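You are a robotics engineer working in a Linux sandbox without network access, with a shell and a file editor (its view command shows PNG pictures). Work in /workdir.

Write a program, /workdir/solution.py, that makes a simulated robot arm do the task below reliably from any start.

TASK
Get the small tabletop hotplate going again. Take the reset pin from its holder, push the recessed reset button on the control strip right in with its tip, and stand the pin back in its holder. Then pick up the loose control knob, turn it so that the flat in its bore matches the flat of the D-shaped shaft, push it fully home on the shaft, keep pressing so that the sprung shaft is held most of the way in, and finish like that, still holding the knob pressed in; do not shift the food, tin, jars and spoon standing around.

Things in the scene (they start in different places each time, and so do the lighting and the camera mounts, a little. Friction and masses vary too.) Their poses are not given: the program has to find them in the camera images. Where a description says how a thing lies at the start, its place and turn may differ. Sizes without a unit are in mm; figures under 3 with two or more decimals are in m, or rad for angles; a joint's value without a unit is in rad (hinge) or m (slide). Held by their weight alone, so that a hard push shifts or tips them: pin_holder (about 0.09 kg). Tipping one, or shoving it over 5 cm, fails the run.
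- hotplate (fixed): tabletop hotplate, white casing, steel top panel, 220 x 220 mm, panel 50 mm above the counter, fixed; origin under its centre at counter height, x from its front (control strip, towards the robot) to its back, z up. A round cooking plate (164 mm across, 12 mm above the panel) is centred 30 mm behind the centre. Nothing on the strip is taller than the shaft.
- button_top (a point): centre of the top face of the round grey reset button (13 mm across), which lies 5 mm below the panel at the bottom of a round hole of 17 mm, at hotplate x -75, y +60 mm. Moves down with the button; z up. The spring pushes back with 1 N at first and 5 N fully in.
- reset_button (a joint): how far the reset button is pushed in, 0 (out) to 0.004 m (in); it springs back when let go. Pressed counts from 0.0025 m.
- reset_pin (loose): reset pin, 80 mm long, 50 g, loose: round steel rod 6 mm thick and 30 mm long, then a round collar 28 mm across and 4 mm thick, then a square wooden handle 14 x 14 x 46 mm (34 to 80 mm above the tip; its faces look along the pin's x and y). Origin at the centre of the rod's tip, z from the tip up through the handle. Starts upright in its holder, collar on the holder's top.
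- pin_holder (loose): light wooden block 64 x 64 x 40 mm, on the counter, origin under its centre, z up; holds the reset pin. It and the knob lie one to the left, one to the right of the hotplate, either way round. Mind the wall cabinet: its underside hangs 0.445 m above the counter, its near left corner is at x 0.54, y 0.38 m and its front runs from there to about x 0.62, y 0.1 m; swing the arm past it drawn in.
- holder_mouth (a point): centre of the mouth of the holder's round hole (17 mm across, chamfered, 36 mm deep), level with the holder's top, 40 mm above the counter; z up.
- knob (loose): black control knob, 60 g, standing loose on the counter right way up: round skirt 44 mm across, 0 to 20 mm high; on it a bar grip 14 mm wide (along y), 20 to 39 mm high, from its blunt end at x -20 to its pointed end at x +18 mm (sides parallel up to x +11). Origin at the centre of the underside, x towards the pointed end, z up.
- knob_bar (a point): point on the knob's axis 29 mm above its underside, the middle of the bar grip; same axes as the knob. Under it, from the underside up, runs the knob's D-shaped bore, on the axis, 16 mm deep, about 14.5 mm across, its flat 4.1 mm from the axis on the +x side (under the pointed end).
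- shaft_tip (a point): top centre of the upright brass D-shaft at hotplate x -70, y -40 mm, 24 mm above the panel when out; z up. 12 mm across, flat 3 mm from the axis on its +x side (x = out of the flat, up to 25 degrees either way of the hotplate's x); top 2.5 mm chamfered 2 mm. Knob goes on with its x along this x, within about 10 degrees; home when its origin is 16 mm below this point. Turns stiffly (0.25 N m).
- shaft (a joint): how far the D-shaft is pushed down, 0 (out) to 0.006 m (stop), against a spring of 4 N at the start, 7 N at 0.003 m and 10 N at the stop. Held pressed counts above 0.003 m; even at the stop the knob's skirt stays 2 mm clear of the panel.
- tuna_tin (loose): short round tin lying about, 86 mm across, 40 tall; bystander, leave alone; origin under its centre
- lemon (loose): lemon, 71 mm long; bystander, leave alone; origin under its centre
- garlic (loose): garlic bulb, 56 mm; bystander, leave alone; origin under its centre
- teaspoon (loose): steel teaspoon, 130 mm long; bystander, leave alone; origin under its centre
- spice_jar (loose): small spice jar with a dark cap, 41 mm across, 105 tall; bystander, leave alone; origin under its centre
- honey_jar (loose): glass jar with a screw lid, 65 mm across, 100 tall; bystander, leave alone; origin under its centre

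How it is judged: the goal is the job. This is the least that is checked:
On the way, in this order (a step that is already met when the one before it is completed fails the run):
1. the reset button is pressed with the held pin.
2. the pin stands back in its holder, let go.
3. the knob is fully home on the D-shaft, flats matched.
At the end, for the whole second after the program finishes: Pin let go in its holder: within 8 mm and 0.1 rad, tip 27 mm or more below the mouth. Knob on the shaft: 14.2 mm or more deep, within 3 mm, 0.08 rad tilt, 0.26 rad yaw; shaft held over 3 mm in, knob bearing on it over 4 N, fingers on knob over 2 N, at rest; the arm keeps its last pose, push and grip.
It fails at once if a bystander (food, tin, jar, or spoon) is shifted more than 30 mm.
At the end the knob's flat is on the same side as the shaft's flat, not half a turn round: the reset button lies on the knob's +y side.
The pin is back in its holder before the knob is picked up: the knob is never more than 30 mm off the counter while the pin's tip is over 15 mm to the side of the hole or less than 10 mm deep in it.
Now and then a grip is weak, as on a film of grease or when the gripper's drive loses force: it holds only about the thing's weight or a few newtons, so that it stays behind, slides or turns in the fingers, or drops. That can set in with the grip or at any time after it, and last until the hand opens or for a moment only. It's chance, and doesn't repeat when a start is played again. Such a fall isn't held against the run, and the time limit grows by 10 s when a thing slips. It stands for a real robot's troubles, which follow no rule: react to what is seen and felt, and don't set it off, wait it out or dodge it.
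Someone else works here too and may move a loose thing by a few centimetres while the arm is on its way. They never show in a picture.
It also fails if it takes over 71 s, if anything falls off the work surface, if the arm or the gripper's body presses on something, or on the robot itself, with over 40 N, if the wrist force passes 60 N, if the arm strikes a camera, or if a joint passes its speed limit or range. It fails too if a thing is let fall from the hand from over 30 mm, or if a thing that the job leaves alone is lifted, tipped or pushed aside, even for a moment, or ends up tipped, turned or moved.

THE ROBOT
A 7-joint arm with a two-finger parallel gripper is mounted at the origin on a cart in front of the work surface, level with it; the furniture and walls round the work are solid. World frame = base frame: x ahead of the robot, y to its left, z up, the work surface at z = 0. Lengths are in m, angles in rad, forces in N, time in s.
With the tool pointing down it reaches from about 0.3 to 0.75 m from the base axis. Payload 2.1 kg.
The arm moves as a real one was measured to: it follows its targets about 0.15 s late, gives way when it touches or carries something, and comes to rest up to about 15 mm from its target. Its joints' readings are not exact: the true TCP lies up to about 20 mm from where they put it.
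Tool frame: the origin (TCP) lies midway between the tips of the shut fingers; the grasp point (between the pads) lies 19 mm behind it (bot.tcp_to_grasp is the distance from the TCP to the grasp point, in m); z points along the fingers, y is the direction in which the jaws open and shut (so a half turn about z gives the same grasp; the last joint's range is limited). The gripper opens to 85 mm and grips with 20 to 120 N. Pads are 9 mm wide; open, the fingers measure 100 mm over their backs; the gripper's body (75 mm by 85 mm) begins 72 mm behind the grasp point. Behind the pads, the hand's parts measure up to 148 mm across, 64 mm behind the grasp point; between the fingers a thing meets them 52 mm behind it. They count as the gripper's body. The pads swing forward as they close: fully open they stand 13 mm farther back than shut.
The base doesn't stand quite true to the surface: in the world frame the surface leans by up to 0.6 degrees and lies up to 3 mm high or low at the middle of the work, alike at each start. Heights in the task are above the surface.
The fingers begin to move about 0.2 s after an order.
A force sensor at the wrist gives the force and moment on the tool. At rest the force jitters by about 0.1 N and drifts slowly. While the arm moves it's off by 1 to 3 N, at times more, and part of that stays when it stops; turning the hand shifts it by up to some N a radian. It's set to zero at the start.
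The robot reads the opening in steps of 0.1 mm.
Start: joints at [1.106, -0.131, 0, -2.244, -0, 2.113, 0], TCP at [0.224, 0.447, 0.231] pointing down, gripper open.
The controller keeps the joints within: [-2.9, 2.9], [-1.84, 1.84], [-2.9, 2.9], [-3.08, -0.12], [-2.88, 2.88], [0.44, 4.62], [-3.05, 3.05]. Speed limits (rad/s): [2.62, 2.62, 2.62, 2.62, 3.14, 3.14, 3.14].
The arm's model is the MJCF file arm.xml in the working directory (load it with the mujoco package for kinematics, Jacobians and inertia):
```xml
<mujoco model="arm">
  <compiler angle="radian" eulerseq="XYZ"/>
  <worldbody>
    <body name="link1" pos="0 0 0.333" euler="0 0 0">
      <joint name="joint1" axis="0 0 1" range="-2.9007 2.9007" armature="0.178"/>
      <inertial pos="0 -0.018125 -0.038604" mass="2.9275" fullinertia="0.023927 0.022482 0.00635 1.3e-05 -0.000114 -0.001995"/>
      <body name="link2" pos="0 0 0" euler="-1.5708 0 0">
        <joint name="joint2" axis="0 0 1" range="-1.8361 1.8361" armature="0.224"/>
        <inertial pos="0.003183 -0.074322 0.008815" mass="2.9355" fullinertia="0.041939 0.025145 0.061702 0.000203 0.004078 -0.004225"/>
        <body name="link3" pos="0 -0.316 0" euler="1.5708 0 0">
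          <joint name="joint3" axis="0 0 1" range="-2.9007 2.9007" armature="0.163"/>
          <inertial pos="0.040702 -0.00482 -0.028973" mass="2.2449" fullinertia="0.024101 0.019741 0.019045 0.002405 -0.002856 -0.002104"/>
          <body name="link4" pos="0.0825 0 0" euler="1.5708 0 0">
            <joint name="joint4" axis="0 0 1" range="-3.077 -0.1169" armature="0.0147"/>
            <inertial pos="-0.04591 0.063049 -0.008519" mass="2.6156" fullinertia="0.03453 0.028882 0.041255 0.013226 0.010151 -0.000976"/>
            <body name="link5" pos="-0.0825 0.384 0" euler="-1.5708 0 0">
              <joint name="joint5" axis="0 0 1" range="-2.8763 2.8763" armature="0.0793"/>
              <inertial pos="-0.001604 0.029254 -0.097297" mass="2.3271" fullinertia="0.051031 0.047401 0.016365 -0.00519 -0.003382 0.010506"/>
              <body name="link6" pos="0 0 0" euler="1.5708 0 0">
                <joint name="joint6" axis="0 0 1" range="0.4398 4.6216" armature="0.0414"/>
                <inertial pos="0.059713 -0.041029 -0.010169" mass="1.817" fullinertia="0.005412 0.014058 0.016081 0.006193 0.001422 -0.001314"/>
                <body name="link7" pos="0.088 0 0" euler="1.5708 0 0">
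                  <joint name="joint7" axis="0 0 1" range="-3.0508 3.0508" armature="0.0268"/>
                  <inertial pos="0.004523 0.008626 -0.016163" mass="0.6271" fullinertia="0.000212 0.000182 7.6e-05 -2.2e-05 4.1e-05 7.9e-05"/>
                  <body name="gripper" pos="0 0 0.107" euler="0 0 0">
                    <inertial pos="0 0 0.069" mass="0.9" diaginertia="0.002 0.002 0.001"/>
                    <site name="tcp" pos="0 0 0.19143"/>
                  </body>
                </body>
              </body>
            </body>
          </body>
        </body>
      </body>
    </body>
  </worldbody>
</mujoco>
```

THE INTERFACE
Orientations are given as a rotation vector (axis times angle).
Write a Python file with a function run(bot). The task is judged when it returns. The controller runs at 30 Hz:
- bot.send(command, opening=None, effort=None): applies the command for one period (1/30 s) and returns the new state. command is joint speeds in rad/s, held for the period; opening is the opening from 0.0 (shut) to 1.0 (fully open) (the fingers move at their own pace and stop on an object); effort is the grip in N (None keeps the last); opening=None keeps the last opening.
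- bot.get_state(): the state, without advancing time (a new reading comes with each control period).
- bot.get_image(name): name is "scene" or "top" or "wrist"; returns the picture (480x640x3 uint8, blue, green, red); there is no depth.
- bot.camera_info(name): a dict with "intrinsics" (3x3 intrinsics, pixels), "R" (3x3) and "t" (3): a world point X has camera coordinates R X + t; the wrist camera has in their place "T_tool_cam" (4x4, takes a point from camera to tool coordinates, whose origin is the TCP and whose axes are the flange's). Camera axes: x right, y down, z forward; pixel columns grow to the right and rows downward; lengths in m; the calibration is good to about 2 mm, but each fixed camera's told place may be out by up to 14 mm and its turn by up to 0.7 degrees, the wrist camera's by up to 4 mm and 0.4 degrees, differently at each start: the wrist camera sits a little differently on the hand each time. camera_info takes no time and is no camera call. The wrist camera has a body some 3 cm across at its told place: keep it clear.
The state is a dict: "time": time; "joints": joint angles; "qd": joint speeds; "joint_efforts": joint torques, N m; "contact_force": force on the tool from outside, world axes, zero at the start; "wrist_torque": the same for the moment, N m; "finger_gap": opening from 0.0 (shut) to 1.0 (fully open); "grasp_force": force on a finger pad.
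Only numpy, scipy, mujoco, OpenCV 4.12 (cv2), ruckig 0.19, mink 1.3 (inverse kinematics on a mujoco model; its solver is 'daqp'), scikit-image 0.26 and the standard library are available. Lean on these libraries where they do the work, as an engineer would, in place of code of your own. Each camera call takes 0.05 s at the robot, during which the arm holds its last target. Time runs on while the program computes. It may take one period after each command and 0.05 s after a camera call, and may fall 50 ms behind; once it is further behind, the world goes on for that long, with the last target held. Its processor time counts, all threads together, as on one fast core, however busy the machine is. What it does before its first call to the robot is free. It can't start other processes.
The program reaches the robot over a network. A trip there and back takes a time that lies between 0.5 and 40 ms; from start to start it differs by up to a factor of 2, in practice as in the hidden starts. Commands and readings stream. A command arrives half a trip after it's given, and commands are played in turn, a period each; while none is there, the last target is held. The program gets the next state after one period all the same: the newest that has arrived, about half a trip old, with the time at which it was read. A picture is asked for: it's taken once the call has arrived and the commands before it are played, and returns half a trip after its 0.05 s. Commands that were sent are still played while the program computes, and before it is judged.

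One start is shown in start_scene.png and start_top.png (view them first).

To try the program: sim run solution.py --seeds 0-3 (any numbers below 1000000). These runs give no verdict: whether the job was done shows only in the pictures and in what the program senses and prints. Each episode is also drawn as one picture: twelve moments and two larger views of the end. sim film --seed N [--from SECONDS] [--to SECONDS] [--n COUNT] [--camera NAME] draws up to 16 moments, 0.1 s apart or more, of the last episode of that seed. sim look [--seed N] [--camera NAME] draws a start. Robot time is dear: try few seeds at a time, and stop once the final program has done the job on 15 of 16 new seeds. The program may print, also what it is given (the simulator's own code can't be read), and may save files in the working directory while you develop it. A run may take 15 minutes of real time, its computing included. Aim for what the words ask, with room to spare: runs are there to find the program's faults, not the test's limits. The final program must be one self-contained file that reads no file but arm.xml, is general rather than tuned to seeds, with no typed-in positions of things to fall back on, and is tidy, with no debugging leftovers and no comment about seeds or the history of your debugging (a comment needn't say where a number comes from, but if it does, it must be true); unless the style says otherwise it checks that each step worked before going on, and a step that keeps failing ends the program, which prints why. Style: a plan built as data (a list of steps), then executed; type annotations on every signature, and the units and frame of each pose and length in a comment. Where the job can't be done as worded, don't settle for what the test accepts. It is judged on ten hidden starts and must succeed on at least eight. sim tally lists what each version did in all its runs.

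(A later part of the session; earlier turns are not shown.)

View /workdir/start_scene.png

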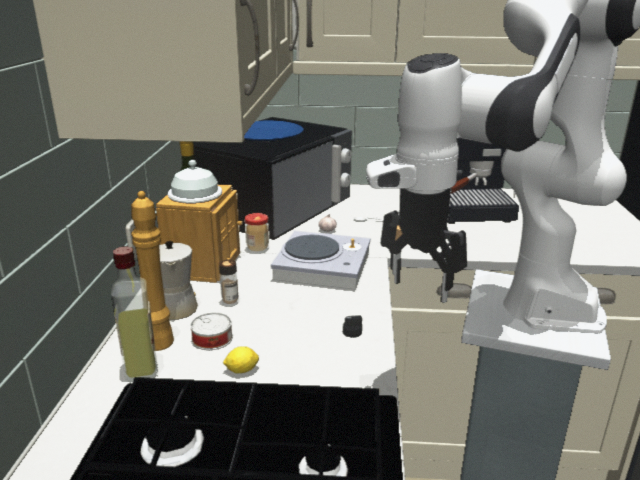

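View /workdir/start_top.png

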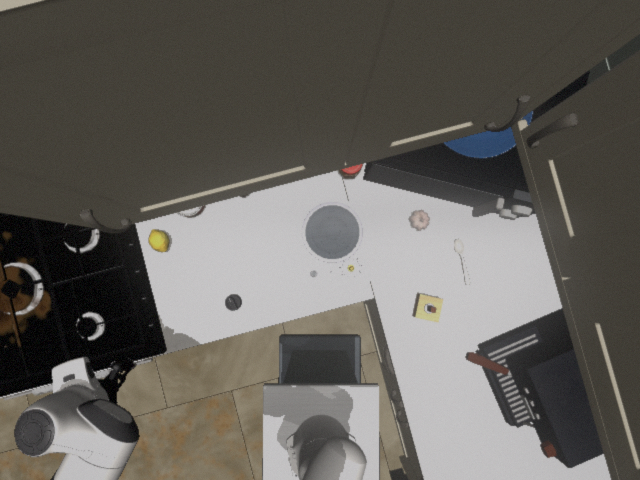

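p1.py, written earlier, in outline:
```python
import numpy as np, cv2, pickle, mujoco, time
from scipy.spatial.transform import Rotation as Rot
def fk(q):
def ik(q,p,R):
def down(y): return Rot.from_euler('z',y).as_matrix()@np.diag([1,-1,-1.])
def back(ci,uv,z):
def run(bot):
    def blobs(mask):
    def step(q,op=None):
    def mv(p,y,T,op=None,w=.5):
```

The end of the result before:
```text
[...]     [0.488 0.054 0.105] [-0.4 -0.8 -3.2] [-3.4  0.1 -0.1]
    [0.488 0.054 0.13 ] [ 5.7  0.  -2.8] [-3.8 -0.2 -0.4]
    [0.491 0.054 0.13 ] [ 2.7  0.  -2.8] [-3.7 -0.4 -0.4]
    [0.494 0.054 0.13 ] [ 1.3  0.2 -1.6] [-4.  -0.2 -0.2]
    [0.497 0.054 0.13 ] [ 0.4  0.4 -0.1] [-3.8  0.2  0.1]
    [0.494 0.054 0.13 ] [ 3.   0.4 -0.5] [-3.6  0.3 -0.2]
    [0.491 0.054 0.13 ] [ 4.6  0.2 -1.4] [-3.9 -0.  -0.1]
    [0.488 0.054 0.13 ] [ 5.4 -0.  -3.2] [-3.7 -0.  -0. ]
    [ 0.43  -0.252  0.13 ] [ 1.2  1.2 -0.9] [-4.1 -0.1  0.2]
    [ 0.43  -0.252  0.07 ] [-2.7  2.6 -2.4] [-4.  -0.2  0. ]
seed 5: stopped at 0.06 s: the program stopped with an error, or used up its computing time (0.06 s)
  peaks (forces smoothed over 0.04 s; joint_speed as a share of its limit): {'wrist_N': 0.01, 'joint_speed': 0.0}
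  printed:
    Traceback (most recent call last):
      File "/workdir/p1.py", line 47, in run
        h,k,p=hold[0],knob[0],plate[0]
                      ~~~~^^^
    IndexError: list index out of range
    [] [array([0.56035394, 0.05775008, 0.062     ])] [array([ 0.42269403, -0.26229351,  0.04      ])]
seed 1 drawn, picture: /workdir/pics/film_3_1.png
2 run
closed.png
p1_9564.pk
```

```bash
cd /workdir; python -c "
import pickle,cv2,numpy as np
ci,top,log,shots=pickle.load(open('d/p1_9564.pk','rb'))
I=[s[1] for s in shots]
cv2.imwrite('m.png',np.vstack([np.hstack(I[0:2]),np.hstack(I[2:4])]))
cv2.imwrite('m2.png',np.vstack([np.hstack(I[5:7]),np.hstack(I[7:9])]))
import matplotlib
"
```

View /workdir/m.png

View /workdir/m2.png

```text
Traceback (most recent call last):
  File "<string>", line 7, in <module>
    import matplotlib
ModuleNotFoundError: No module named 'matplotlib'
```

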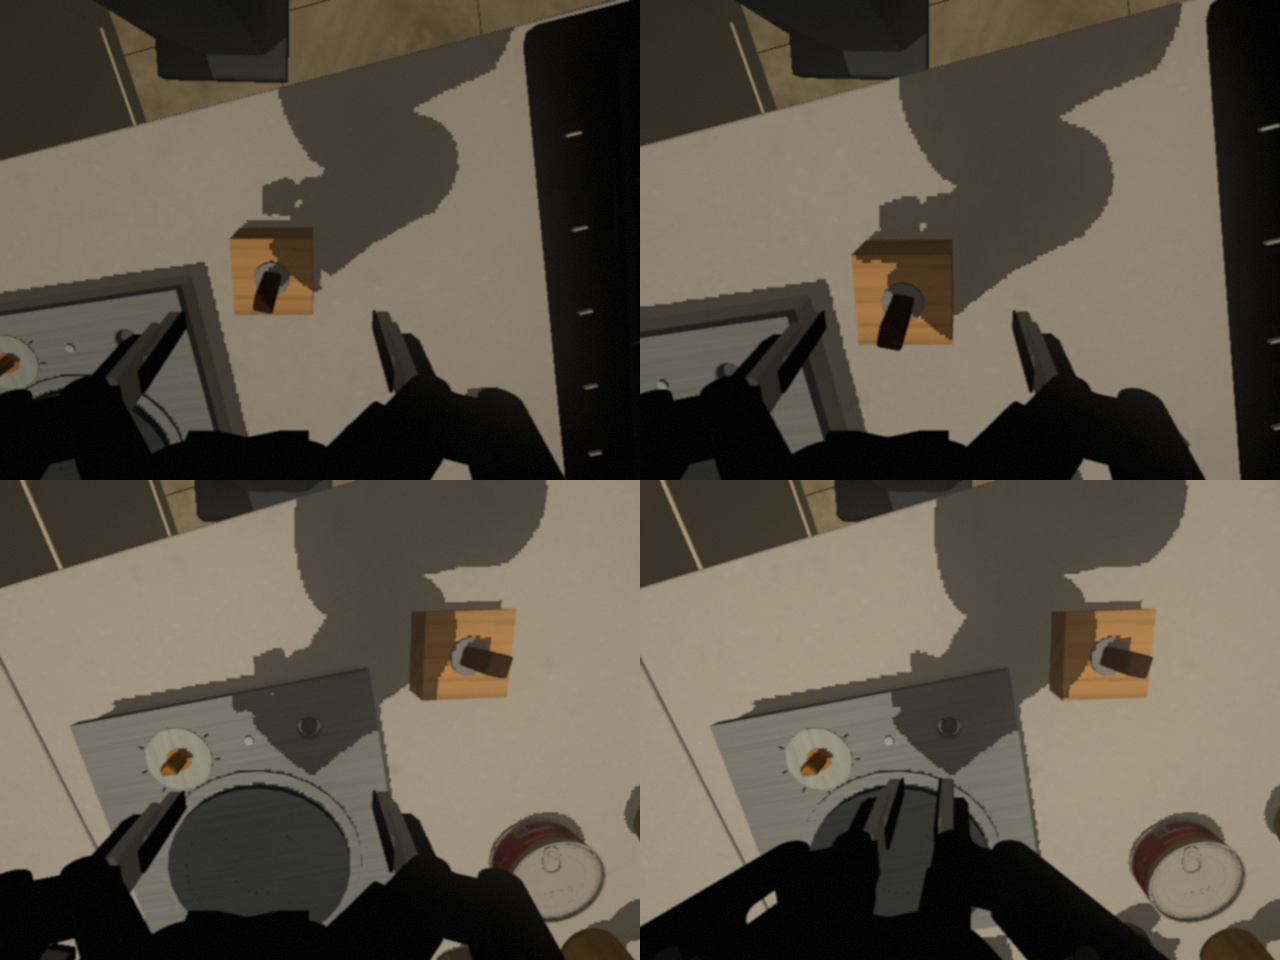

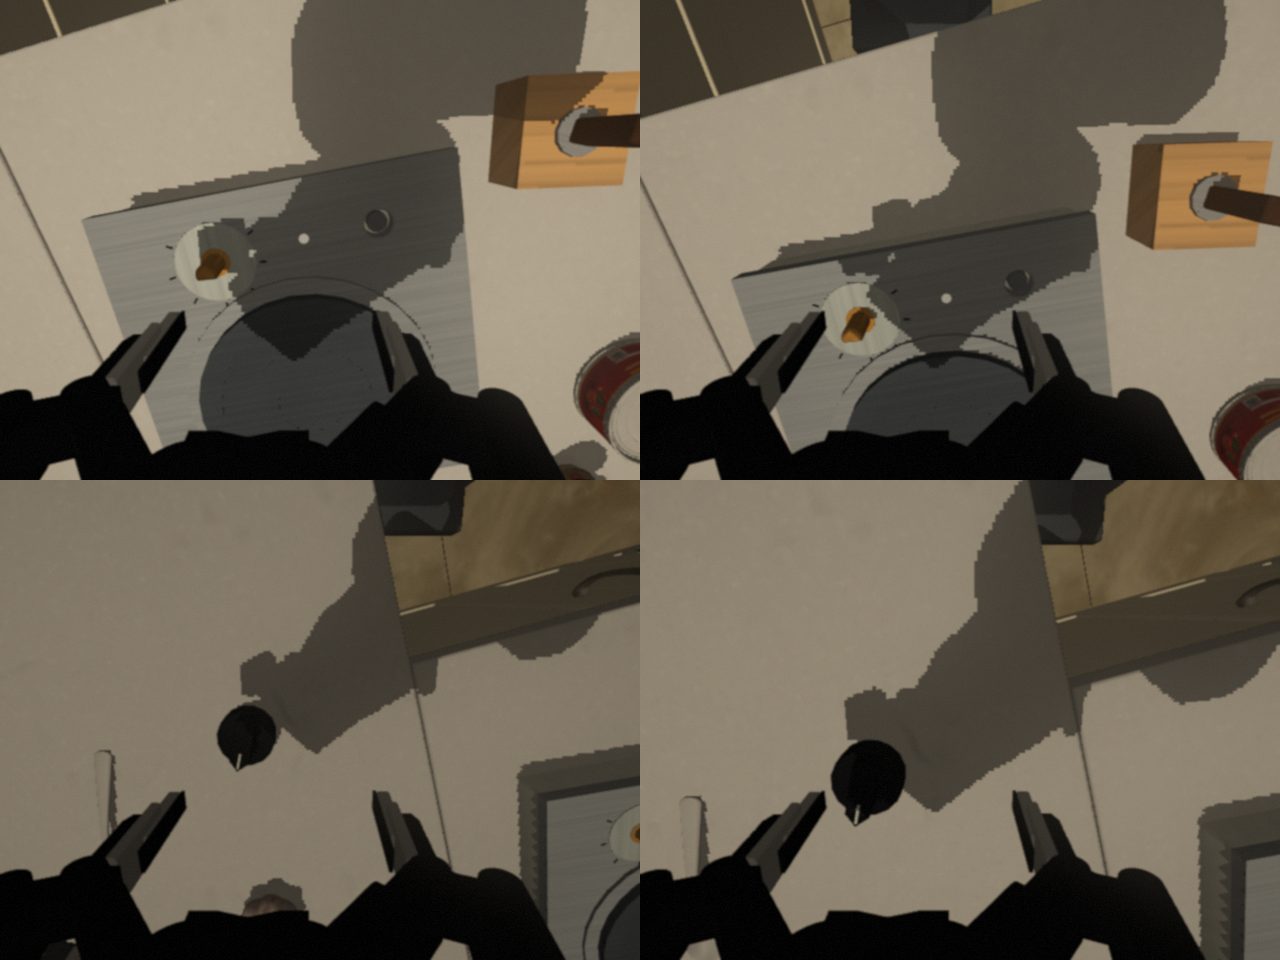

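```bash
cd /workdir; python -c "
import pickle,cv2,numpy as np
np.set_printoptions(precision=2,suppress=True,linewidth=200)
ci,top,log,shots=pickle.load(open('d/p1_9564.pk','rb'))
def z(i,x,y,r=50):
    a=shots[i][1][y-r:y+r,x-r:x+r]; a=(255*(a/255.)**.6).astype(np.uint8); return cv2.resize(a,(420,420),interpolation=cv2.INTER_CUBIC)
cv2.imwrite('m.png',np.vstack([np.hstack([z(5,212,265,30),z(6,218,325,30),z(5,377,222,30)]),np.hstack([z(8,228,300),z(1,262,300,60),z(4,281,330)]),np.hstack([z(8,160,340),z(8,395,340),z(3,270,330,60)])]))
for i in range(0,170,3):
    qt,s=log[i]; print(round(s['time'],2),(qt-s['joints'])*1000,s['contact_force'])
"
```

View /workdir/m.png

```text
0.09 [-0.01 -0.95 -0.   -1.34 -0.01  1.58  0.03] [ 0.04 -0.05 -0.  ]
0.19 [-1.08 -1.32  0.   -2.13 -0.01  2.    1.17] [-0.   -0.01 -0.02]
0.29 [-5.39 -2.78  0.   -5.29 -0.01  3.7   5.8 ] [-0.03 -0.05  0.02]
0.39 [-14.46  -5.79   0.63 -11.54  -0.01   7.31  15.64] [-0.45  0.26  0.16]
0.49 [-25.91 -10.44   2.31 -19.91  -0.01  13.19  30.95] [-0.51  0.79  0.53]
0.59 [-37.25 -16.36   4.57 -29.57  -0.01  21.44  47.19] [-0.55  0.75  0.1 ]
0.69 [-48.54 -22.85   7.12 -39.82  -0.01  32.    63.13] [-0.68  0.69 -0.81]
0.79 [-59.67 -28.92   9.64 -49.63  -0.01  44.49  77.94] [-0.76  0.49  0.13]
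0.89 [-70.   -33.43  12.04 -56.89  -0.01  53.81  90.97] [-0.79  0.12  0.36]
0.99 [-78.72 -34.97  14.34 -59.68  -0.01  58.55 101.89] [-0.6   0.15  0.33]
1.09 [-85.09 -32.25  16.49 -57.63  -0.01  60.87 110.41] [-2.22  0.63  0.1 ]
1.19 [-88.64 -25.99  18.28 -51.8   -0.01  61.44 116.17] [-1.77 -0.13 -0.46]
1.29 [-89.1  -16.93  19.52 -42.94  -0.01  60.36 118.95] [-1.66 -0.45  1.36]
1.39 [-86.4   -4.83  20.15 -31.36  -0.01  58.06 118.62] [-0.83  0.17 -0.21]
1.49 [-80.98   9.19  20.42 -18.29  -0.01  54.81 115.17] [-2.26 -0.22  0.3 ]
1.59 [-73.46  21.43  20.5   -6.43  -0.01  50.73 108.62] [-3.28  0.82 -0.89]
1.69 [-64.52  27.01  20.5    1.18  -0.01  45.62  99.16] [-2.97 -0.96  0.15]
1.79 [-54.75  26.5   20.5    6.11  -0.01  38.48  87.34] [-4.11  0.43  0.57]
1.89 [-44.72  23.25  20.5   10.41  -0.01  30.02  73.84] [-3.34 -0.76  0.82]
1.99 [-35.25  19.2   20.5   12.32  -0.01  23.29  59.47] [-3.49 -0.41 -0.01]
2.09 [-27.15  14.94  20.5   10.7   -0.01  19.91  45.35] [-3.02 -0.3  -0.46]
2.19 [-21.23  11.2   20.5    7.82  -0.01  18.68  32.94] [-3.05  0.24 -0.43]
2.29 [-18.39   8.84  20.5    5.74  -0.01  18.47  23.83] [-3.32  0.27  0.27]
2.39 [-18.19   8.22  20.31   5.06  -0.01  18.47  18.53] [-3.7   0.33  0.08]
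2.49 [-18.19   8.21  19.81   4.97  -0.01  18.47  15.9 ] [-3.98  0.46 -0.06]
2.59 [-18.19   8.21  19.64   4.97  -0.01  18.47  14.83] [-4.03  0.41 -0.13]
2.69 [-18.19   8.21  19.64   4.97  -0.01  18.47  14.46] [-4.04  0.29 -0.14]
2.86 [-18.19   8.27  19.63   4.93  -0.01  18.56  14.26] [-4.11  0.38 -0.33]
2.96 [-18.19  11.08  19.64   3.15  -0.01  23.16  14.23] [-4.21  0.35 -0.08]
3.06 [-18.19  20.24  19.64  -2.67  -0.01  38.38  14.19] [-4.01  0.16  0.24]
3.16 [-18.19  32.33  19.64 -11.71  -0.01  60.31  14.13] [-3.43 -0.29  0.64]
3.26 [-18.19  40.51  19.64 -18.6   -0.01  77.06  14.11] [-3.21  0.26  0.62]
3.36 [-18.19  40.16  19.64 -18.16  -0.01  79.04  14.11] [-4.71 -0.    0.38]
3.46 [-18.19  29.58  19.63 -13.71  -0.01  66.75  14.11] [-3.92 -0.25  0.52]
3.56 [-18.19  12.48  19.64  -9.8   -0.01  47.28  14.11] [-4.21 -0.2  -0.9 ]
3.66 [-18.19  -2.22  19.64  -8.73  -0.01  31.49  14.11] [-3.85  0.05 -0.97]
3.76 [-18.19  -6.48  19.64  -8.73  -0.01  25.69  14.11] [-3.64  0.28 -0.9 ]
3.86 [-18.19  -6.47  19.64  -8.75  -0.01  24.06  14.12] [-3.85  0.41 -0.04]
3.96 [-18.19  -6.47  19.64  -8.75  -0.01  23.66  14.11] [-3.96  0.29  0.05]
4.06 [-18.19  -6.47  19.64  -8.75  -0.01  23.56  14.11] [-3.81  0.34  0.05]
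4.22 [-18.23  -6.49  19.64  -8.75  -0.01  23.54  14.08] [-3.95  0.2   0.01]
4.32 [-20.27  -7.46  19.64  -9.04  -0.01  22.86  12.03] [-3.9   0.3   0.03]
4.42 [-27.94 -11.14  19.64 -10.06  -0.01  20.19   4.1 ] [-3.99  0.27  0.04]
4.52 [-40.83 -18.32  19.63 -11.77  -0.01  14.72 -11.96] [-3.78  0.5   0.19]
4.62 [-55.63 -28.61  19.64 -13.52  -0.01   6.07 -36.75] [-4.04  0.53  0.17]
4.72 [-69.13 -38.79  19.63 -14.14  -0.01  -5.73 -60.74] [-3.91  0.44 -0.15]
4.82 [-78.61 -44.53  19.64 -12.21  -0.01 -20.23 -75.87] [-4.25  0.53 -0.56]
4.92 [-83.32 -44.8   19.64  -6.98  -0.01 -36.59 -84.05] [-4.49  0.68 -0.58]
5.02 [-83.43 -40.15  19.64   1.56  -0.01 -49.5  -86.36] [-3.94 -0.44  1.2 ]
5.12 [-79.18 -31.87  19.64  10.9   -0.01 -54.36 -83.39] [-3.93 -0.26 -0.09]
5.22 [-71.12 -23.15  19.64  16.91  -0.01 -54.03 -75.78] [-3.81  0.46 -0.25]
5.32 [-60.07 -16.41  19.64  18.61  -0.01 -50.54 -64.49] [-4.39 -0.52  0.69]
5.42 [-47.4  -12.8   19.64  16.55  -0.01 -45.37 -50.96] [-3.75 -0.95 -0.74]
5.52 [-34.89 -12.02  19.64  11.94  -0.01 -39.55 -37.1 ] [-3.63 -0.37  0.81]
5.62 [-24.72 -11.86  19.64   7.17  -0.01 -33.87 -25.26] [-4.2  -0.23  0.04]
5.72 [-19.43 -11.85  19.64   3.96  -0.01 -29.84 -18.18] [-4.08 -0.47 -0.21]
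5.82 [-18.99 -11.85  19.24   3.21  -0.01 -28.37 -16.56] [-4.04 -0.25 -0.1 ]
```

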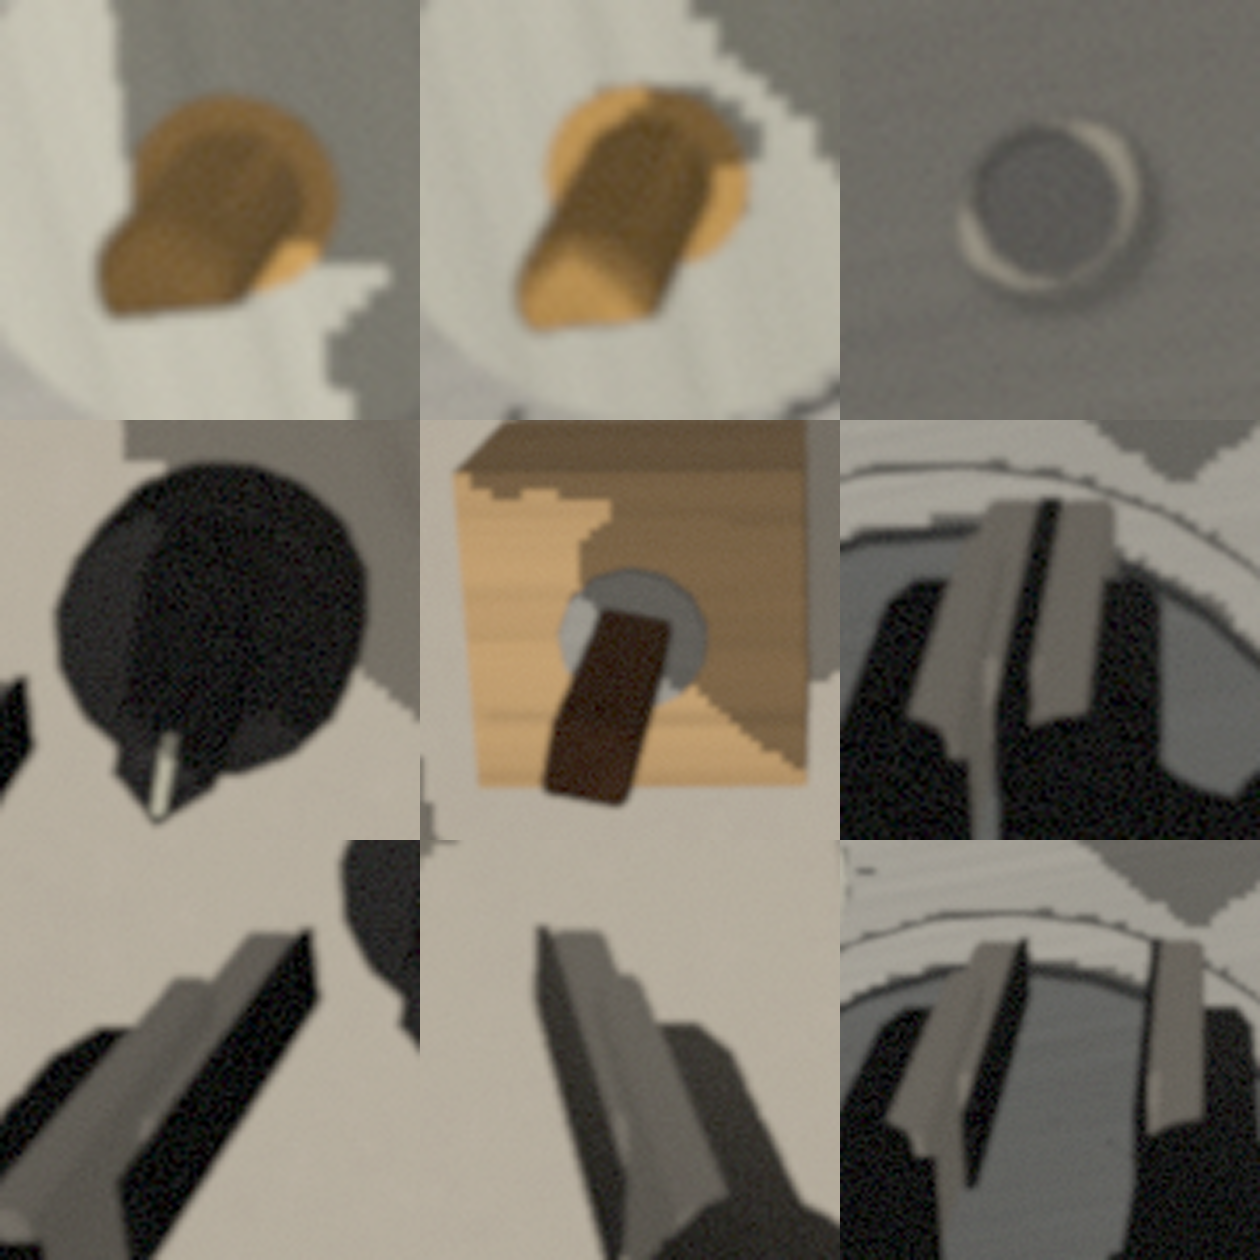

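```bash
cd /workdir; cat > sur.py <<'E'
import numpy as np, mujoco, pickle
from scipy.optimize import least_squares
np.set_printoptions(precision=3,suppress=True,linewidth=200)
m=mujoco.MjModel.from_xml_path('arm.xml'); d=mujoco.MjData(m)
ci,top,log,shots=pickle.load(open('d/p1_9564.pk','rb'))
A=[];b=[]
for i in range(5,len(log)):
    qt,s=log[i]
    if np.abs(s['qd']).max()>.006 or np.abs(qt-log[i-4][0]).max()>1e-6: continue
    d.qpos[:]=s['joints']; d.qvel[:]=0; mujoco.mj_forward(m,d)
    J=np.zeros((6,7)); mujoco.mj_jac(m,d,J[:3],J[3:],d.xpos[-1],m.nbody-1)
    e=qt-s['joints']
    if i%6==0: print(e*1000, s['joint_efforts']-d.qfrc_bias)
    A.append(np.c_[np.diag(e),J[:3].T@J[:3]@e,J[3:].T@J[3:]@e,np.eye(7)]); b.append(s['joint_efforts']-d.qfrc_bias)
A=np.vstack(A);b=np.hstack(b);x=np.linalg.lstsq(A,b,rcond=None)[0];print(x,np.std(A@x-b))
E
python sur.py; for s in $(seq 7 30); do sim look --seed $s --camera top; done | tail -1
```

```text
[-18.193   8.214  19.636   4.967  -0.01   18.468  14.459] [-0.742  0.142  0.929  1.313  0.097  0.974  0.349]
[-18.193  -6.474  19.635  -8.748  -0.01   23.659  14.114] [-0.791 -1.156  0.957  0.761  0.125  1.01   0.355]
[-18.989 -11.851  17.394   3.211  -0.009 -27.771 -16.563] [-0.809 -1.985  0.766  1.137 -0.184 -0.715 -0.361]
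[-18.989 -11.853  17.393   3.21   -0.009 -27.751 -16.565] [-0.755 -2.012  0.82   1.166 -0.157 -0.698 -0.369]
[-18.988 -11.852  17.391   3.208  -0.011 -27.752 -16.564] [-0.803 -2.023  0.818  1.155 -0.173 -0.675 -0.36 ]
[-18.989 -11.85   17.393   3.209  -0.011 -27.674 -16.565] [-0.799 -2.008  0.862  1.158 -0.183 -0.713 -0.362]
[-18.987 -11.851  17.391   3.209  -0.009 -27.672 -16.565] [-0.788 -2.003  0.861  1.171 -0.187 -0.655 -0.364]
[-18.989 -11.85   17.392   3.209  -0.011 -27.672 -16.566] [-0.814 -1.984  0.838  1.105 -0.188 -0.691 -0.379]
[-18.987 -11.849  17.392   3.211  -0.01  -27.672 -16.566] [-0.778 -2.02   0.839  1.165 -0.149 -0.721 -0.354]
[-18.989 -11.852  17.392   3.209  -0.01  -27.672 -16.565] [-0.796 -2.035  0.808  1.165 -0.171 -0.615 -0.384]
[-18.99  -11.852  17.39    3.209  -0.009 -27.674 -16.566] [-0.807 -2.008  0.844  1.179 -0.179 -0.675 -0.367]
[-17.164   1.743  16.407   0.88   -0.009  14.021 -16.569] [-0.586 -0.549  0.942  1.066 -0.134  0.773 -0.352]
[ -9.477  -5.818  10.02    4.325  -0.011 -20.683  -8.883] [-0.085 -1.056  0.754  0.843 -0.103 -0.516 -0.184]
[-10.801   9.749  10.018  17.123  -0.011 -24.794 -10.206] [-0.403  0.482  0.54   1.078 -0.102 -0.63  -0.247]
[-10.144   0.838  10.021   6.946  -0.011 -22.017  -9.549] [-0.249  0.069  0.692  0.295 -0.127 -0.72  -0.218]
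[ -9.477  -7.179  10.021  -1.324  -0.012 -17.989  -8.881] [-0.08  -0.593  0.78  -0.045 -0.115 -0.686 -0.219]
[-22.111   5.792  18.167  13.929  -0.012 -21.624 -16.909] [-1.265 -0.041  0.538  1.179 -0.173 -0.452 -0.297]
[-21.113  -6.152  18.165  -6.058  -0.014  18.387 -16.907] [-1.054 -1.383  0.767  1.013 -0.153  0.902 -0.355]
[  40.068   33.721   45.772   28.054 6074.412   24.492    9.678  698.485   15.57     0.02    -0.075    0.085    0.258    0.064    0.041    0.03 ] 0.03810358149233731
picture: /workdir/pics/look_32.png
```

```bash
cd /workdir; cat > fake.py <<'E'
import numpy as np, mujoco
class Fake:
    def __init__(s,fs=1.0,delay=1,floor=None):
        s.m=m=mujoco.MjModel.from_xml_path('arm.xml'); s.d=mujoco.MjData(m)
        m.opt.timestep=1/900; m.opt.gravity[:]=0; m.opt.noslip_iterations=5
        m.dof_frictionloss[:]=np.array([.75,.9,.85,.7,.7,.8,.35])*fs
        m.dof_solimp[:,:2]=.999; m.dof_solref[:,0]=.004
        s.d.qpos[:]=[1.106,-.131,0,-2.244,0,2.113,0]; s.qt=s.d.qpos.copy(); s.buf=[np.zeros(7)]*delay; s.F=np.zeros(3); s.floor=floor
        mujoco.mj_forward(m,s.d); s.hist=[]; s.gap=1.
    def get_state(s): return dict(time=s.d.time,joints=s.d.qpos.copy(),qd=s.d.qvel.copy(),contact_force=s.F.copy(),wrist_torque=np.zeros(3),finger_gap=s.gap,grasp_force=0.)
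    def send(s,c,opening=None,effort=None):
        m,d=s.m,s.d; s.buf.append(np.array(c)); c=s.buf.pop(0); J=np.zeros((6,7)); Jt=np.zeros((3,7))
        for i in range(30):
            s.qt=s.qt+c/900
            mujoco.mj_jac(m,d,J[:3],J[3:],d.xpos[-1],m.nbody-1)
            K=np.diag([40,30,50,25,35,25,10.])+J.T@np.diag([750]*3+[15]*3)@J
            D=np.diag([4,6,5,5,3,2,1.])+J.T@np.diag([37]*3+[2]*3)@J
            s.F=np.zeros(3)
            if s.floor is not None: s.F[2]=s.floor(d.site_xpos[0][2])
            mujoco.mj_jacSite(m,d,Jt,None,0)
            d.qfrc_applied[:]=K@(s.qt-d.qpos)-D@d.qvel+Jt.T@s.F+np.array([0,.4,0,-.3,0,-.15,0]); mujoco.mj_step(m,d)
        s.hist.append((d.time,d.site_xpos[0].copy())); return s.get_state()
if __name__=='__main__':
    import pickle; np.set_printoptions(precision=1,suppress=True,linewidth=200)
    ci,top,log,shots=pickle.load(open('d/p1_9564.pk','rb'))
    for dl in (0,1):
        f=Fake(delay=dl); p=f.qt.copy(); E=[]
        for i,(qt,s) in enumerate(log[:80]):
            st=f.send((qt-p)*30); p=qt; E.append((st['joints']-s['joints'])*1000)
        print(dl); print(np.array(E)[::10])
E
python fake.py
cat > top_t.py <<'E'
import numpy as np, cv2, pickle
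ci=pickle.load(open('d/p1_9564.pk','rb'))[0]['top']
RES=.002
def bird(img,z):
    xs=np.arange(.1,.8,RES); ys=np.arange(-.55,.55,RES)
    H=ci['intrinsics']@np.c_[ci['R'][:,1]*RES,ci['R'][:,0]*RES,ci['R']@[xs[0],ys[0],z]+ci['t']]
    return cv2.warpPerspective(img,H,(len(ys),len(xs)),flags=cv2.INTER_LINEAR|cv2.WARP_INVERSE_MAP).astype(np.float32)
def ring(f,a,b):
    n=int(b/RES)+1; r=np.hypot(*np.mgrid[-n:n+1,-n:n+1])*RES; k=((r>=a)&(r<b)).astype(np.float32); return cv2.filter2D(f,-1,k/k.sum())
def tmpl(f,a,b,c):
    n=int(c/RES); r=np.hypot(*np.mgrid[-n:n+1,-n:n+1])*RES; k=((r>=a)&(r<b)).astype(np.float32)
    return np.pad(cv2.matchTemplate(f,k,cv2.TM_CCOEFF_NORMED),n)
def pk(s):
    i=np.unravel_index(s.argmax(),s.shape); t=s.copy(); cv2.circle(t,(int(i[1]),int(i[0])),25,0,-1); j=np.unravel_index(t.argmax(),s.shape)
    return np.round([.1+i[0]*RES,-.55+i[1]*RES,s.max(),t.max()],2)
for n in [1,2,3,4,5,6]+list(range(9,33)):
    im=cv2.imread(f'pics/look_{n}.png')
    b=bird(im,.062); p=tmpl(-b.mean(2),0,.082,.095)
    b=bird(im,.02); k=tmpl(-b.mean(2),0,.022,.04)
    b=bird(im,.04); c=(b[...,2]-b[...,0])/(b.sum(2)+60); h=tmpl(c,.016,.035,.046)
    print(n,pk(p),pk(k),pk(h))
E
python top_t.py;  python -c "
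import cv2,numpy as np
I=[cv2.imread(f'pics/look_{i}.png')[160:360,170:490] for i in range(9,33)]
cv2.imwrite('m.png',np.vstack([np.hstack(I[i:i+4]) for i in range(0,24,4)]))"
```

View /workdir/m.png

```text
0
[[ -0.   -0.1  -0.    0.6  -0.    0.5  -0. ]
 [ -5.8  -0.1   1.1  -1.6   0.    0.5   1.1]
 [-29.   -2.4   6.6  -9.    0.    1.6  17.9]
 [-46.9 -14.1  10.5 -22.    0.   13.5  30. ]
 [-50.1 -10.6  13.1 -16.5  -0.   14.5  33.3]
 [-36.5  10.   13.4  -1.8   0.   13.8  26.5]
 [-18.2   2.8  13.4   2.7   0.    1.6  12.7]
 [-11.3  -0.9  13.   -0.3   0.    0.4   2. ]]
1
[[ -0.   -0.1  -0.    0.6  -0.    0.5  -0. ]
 [ -3.   -0.1   1.1  -0.5   0.    0.5   0.2]
 [-18.9  -1.4   7.1  -4.8   0.    0.6   9.9]
 [-31.  -13.6  10.8 -16.1   0.    7.9  17. ]
 [-34.2 -12.   13.1 -13.8  -0.    9.2  19.2]
 [-26.7   5.7  13.4  -1.8   0.    9.2  15.8]
 [-15.9   1.2  13.4   1.7   0.    1.    8.1]
 [-11.3  -0.9  13.   -0.4   0.    0.4   1.5]]
1 [0.58 0.1  0.79 0.66] [ 0.43 -0.25  0.94  0.73] [0.42 0.25 0.78 0.49]
2 [ 0.54 -0.06  0.79  0.6 ] [ 0.35 -0.25  0.93  0.72] [0.35 0.31 0.78 0.48]
3 [ 0.52 -0.02  0.8   0.61] [ 0.44 -0.32  0.95  0.64] [0.36 0.27 0.78 0.48]
4 [ 0.52 -0.    0.79  0.59] [ 0.45 -0.27  0.96  0.64] [0.36 0.31 0.76 0.53]
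5 [0.53 0.06 0.76 0.63] [0.35 0.33 0.94 0.71] [ 0.4  -0.25  0.74  0.53]
6 [0.55 0.   0.76 0.58] [0.46 0.31 0.96 0.67] [ 0.43 -0.29  0.8   0.5 ]
9 [0.56 0.12 0.82 0.64] [ 0.43 -0.3   0.94  0.64] [0.39 0.38 0.76 0.55]
10 [0.52 0.08 0.76 0.63] [0.41 0.29 0.96 0.63] [ 0.35 -0.29  0.72  0.5 ]
11 [0.54 0.   0.79 0.6 ] [0.45 0.31 0.95 0.72] [ 0.36 -0.31  0.76  0.5 ]
12 [0.56 0.05 0.79 0.63] [ 0.43 -0.16  0.95  0.7 ] [0.41 0.23 0.82 0.48]
13 [0.56 0.   0.74 0.6 ] [0.37 0.26 0.89 0.72] [ 0.35 -0.21  0.78  0.48]
14 [0.54 0.09 0.75 0.61] [ 0.38 -0.18  0.96  0.73] [0.4  0.33 0.78 0.47]
15 [0.56 0.04 0.8  0.64] [ 0.39 -0.24  0.94  0.69] [0.43 0.35 0.81 0.48]
16 [0.52 0.05 0.82 0.6 ] [0.39 0.26 0.95 0.74] [ 0.34 -0.23  0.78  0.48]
17 [0.53 0.   0.78 0.61] [0.35 0.28 0.95 0.67] [ 0.38 -0.19  0.79  0.49]
18 [0.56 0.02 0.77 0.63] [ 0.38 -0.27  0.95  0.67] [0.36 0.3  0.77 0.5 ]
19 [ 0.55 -0.01  0.82  0.62] [0.43 0.35 0.94 0.66] [ 0.44 -0.27  0.81  0.48]
20 [0.53 0.07 0.79 0.63] [0.41 0.26 0.96 0.6 ] [ 0.33 -0.34  0.78  0.48]
21 [0.56 0.11 0.76 0.64] [0.37 0.3  0.96 0.66] [ 0.42 -0.28  0.78  0.48]
22 [0.59 0.07 0.76 0.65] [0.38 0.33 0.87 0.71] [ 0.36 -0.21  0.83  0.71]
23 [0.55 0.   0.78 0.66] [0.45 0.35 0.94 0.74] [ 0.41 -0.29  0.8   0.47]
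24 [0.55 0.   0.74 0.68] [ 0.39 -0.23  0.95  0.6 ] [0.38 0.32 0.71 0.48]
25 [ 0.55 -0.    0.79  0.63] [ 0.39 -0.18  0.9   0.68] [0.38 0.32 0.79 0.48]
26 [0.53 0.03 0.78 0.62] [ 0.44 -0.22  0.95  0.66] [0.39 0.23 0.71 0.5 ]
27 [ 0.54 -0.04  0.72  0.63] [ 0.41 -0.27  0.77  0.64] [0.38 0.24 0.81 0.58]
28 [ 0.52 -0.    0.8   0.67] [ 0.46 -0.27  0.96  0.69] [0.38 0.34 0.81 0.52]
29 [0.59 0.06 0.72 0.64] [ 0.36 -0.27  0.94  0.72] [0.45 0.35 0.78 0.68]
30 [0.56 0.04 0.79 0.63] [ 0.41 -0.23  0.94  0.71] [0.31 0.32 0.77 0.48]
31 [0.56 0.01 0.78 0.64] [ 0.34 -0.29  0.94  0.68] [0.36 0.24 0.79 0.48]
32 [ 0.52 -0.    0.8   0.64] [0.42 0.29 0.92 0.77] [ 0.44 -0.23  0.78  0.5 ]
```

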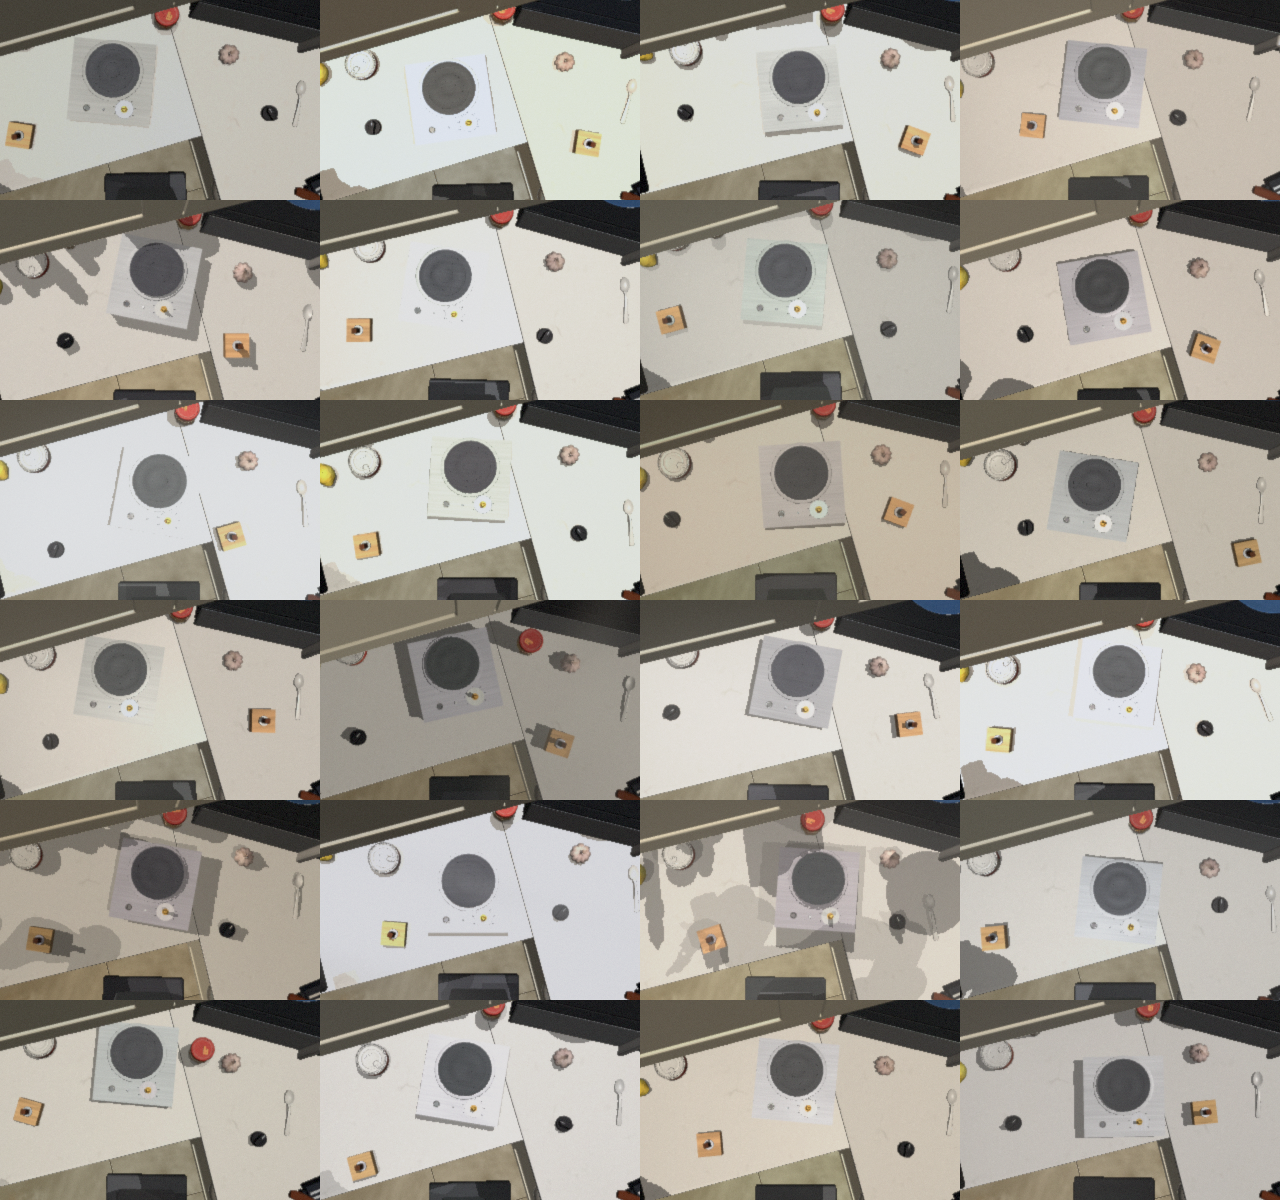

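```bash
cd /workdir; sed -i 's/for dl in (0,1)/for dl in (2,3)/' fake.py; python fake.py
cat > tune.py <<'E'
import numpy as np, mujoco, ruckig, itertools, sys
from fake import Fake
from p1 import fk, ik, down, m, d
from collections import deque
FR=np.array([.8,.9,.85,.7,.7,.8,.35])
def trial(KP,KI,LEAD,FF,E0,DL,delay,fs,verbose=False):
    f=Fake(fs,delay); s=f.get_state(); qt=s['joints'].copy(); qr=qt.copy(); H=deque([qr]*(DL+1),maxlen=DL+1); I=np.zeros(7)
    cur=np.r_[fk(qr)[0],1.106]; out=[]
    for g in ([.42,0,.11,0],[.49,0,.11,0],[.47,.003,.1,0],[.472,.001,.1,0],[.4,.3,.12,.5],[.4,.3,.05,.5]):
        inp=ruckig.InputParameter(4); inp.current_position=cur; inp.target_position=g; inp.max_velocity=[.4,.4,.3,1.6]; inp.max_acceleration=[1,1,1,4]; inp.max_jerk=[6,6,6,25]; inp.synchronization=ruckig.Synchronization.Phase
        tr=ruckig.Trajectory(4); ruckig.Ruckig(4).calculate(inp,tr); n=int(tr.duration*30)+1; E=[]; 
        for i in range(1,n+31):
            r=np.array(tr.at_time(min(i/30,tr.duration))[0]); q=ik(qr,r[:3],down(r[3])); v=(q-qr)*30; qr=q; H.append(q)
            e=H[0]-s['joints']
            fk(q); J=np.zeros((6,7)); mujoco.mj_jac(m,d,J[:3],J[3:],d.xpos[-1],m.nbody-1)
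            K=np.diag([40,30,50,25,35,25,10.])+J.T@np.diag([750]*3+[15]*3)@J
            I+=KI*np.clip(e,-.004,.004)/30
            t=q+LEAD*v+KP*e+I+np.linalg.solve(K,FF*FR*np.tanh((e+.15*v)/E0))
            s=f.send((t-qt)*30); qt=t; E.append(fk(s['joints'])[0]-np.array(g[:3]))
        cur=np.array(g); E=np.linalg.norm(np.array(E),axis=1)*1000; out.append([E[n+5],E[n+10],E[n+15],E[n+20:].max()])
    out=np.array(out)
    if verbose: print(out)
    return out.mean(0)
if __name__=='__main__':
  np.set_printoptions(precision=2,suppress=True)
  from multiprocessing import Pool
  P=list(itertools.product((.3,.7),(1.5,4),(.08,.12),(.5,.8),(.001,.003),(3,4)))
  def g(p): return np.mean([trial(*p,dl,fs) for dl,fs in((2,1.2),(3,.85))],0)
  with Pool(4) as pool: R=pool.map(g,P)
  for r,p in sorted(zip(R,P),key=lambda a:a[0][1:].sum())[:14]: print(p,r)
E
time python tune.py
```

```text
2
[[ -0.   -0.1  -0.    0.6  -0.    0.5  -0. ]
 [ -1.1  -0.1   1.1   0.3   0.    0.5  -0. ]
 [ -9.5  -0.7   7.5  -1.    0.    0.5   2.6]
 [-15.5 -12.7  11.1 -10.    0.    2.6   4.4]
 [-18.  -12.9  13.1 -10.3  -0.    3.7   5.1]
 [-16.2   1.2  13.4  -1.8   0.    4.4   4.5]
 [-13.   -0.6  13.4   0.4   0.    0.3   2.9]
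 [-11.3  -0.9  13.   -0.4   0.    0.4   0.9]]
3
[[ -0.   -0.1  -0.    0.6  -0.    0.5  -0. ]
 [  0.1  -0.1   1.1   0.9   0.    0.5  -0. ]
 [ -0.8  -0.3   7.9   2.3   0.    0.5  -4.1]
 [ -0.4 -11.5  11.4  -3.7   0.   -2.6  -7.8]
 [ -1.5 -13.3  13.1  -6.4  -0.   -1.8  -9. ]
 [ -4.9  -3.5  13.4  -1.8   0.   -0.5  -7.3]
 [ -9.3  -2.8  13.4  -0.9   0.   -0.6  -3. ]
 [-11.3  -0.9  13.   -0.5   0.    0.4   0. ]]
(0.3, 1.5, 0.08, 0.8, 0.001, 3) [3.67 2.35 1.94 1.54]
(0.3, 1.5, 0.08, 0.8, 0.001, 4) [3.96 2.55 1.78 1.74]
(0.3, 1.5, 0.08, 0.8, 0.003, 3) [3.69 2.43 2.06 1.68]
(0.3, 1.5, 0.08, 0.8, 0.003, 4) [4.09 2.69 1.84 1.78]
(0.3, 4, 0.08, 0.8, 0.001, 3) [4.55 2.85 2.22 1.38]
(0.3, 1.5, 0.12, 0.8, 0.001, 3) [4.85 2.8  1.92 1.95]
(0.3, 1.5, 0.12, 0.8, 0.003, 3) [4.65 2.81 2.04 1.92]
(0.3, 1.5, 0.12, 0.8, 0.001, 4) [4.79 2.83 1.99 1.95]
(0.3, 4, 0.08, 0.5, 0.001, 3) [4.6  2.58 2.12 2.1 ]
(0.3, 1.5, 0.08, 0.5, 0.001, 3) [4.49 2.83 2.09 2.01]
(0.3, 4, 0.08, 0.8, 0.003, 3) [4.42 2.72 2.48 1.75]
(0.3, 4, 0.08, 0.5, 0.003, 3) [4.82 2.72 2.25 2.  ]
(0.3, 1.5, 0.12, 0.8, 0.003, 4) [4.7  2.87 2.1  2.08]
(0.3, 1.5, 0.08, 0.5, 0.003, 3) [4.49 2.91 2.19 2.1 ]

real	0m10.576s
user	0m41.376s
sys	0m0.109s
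```

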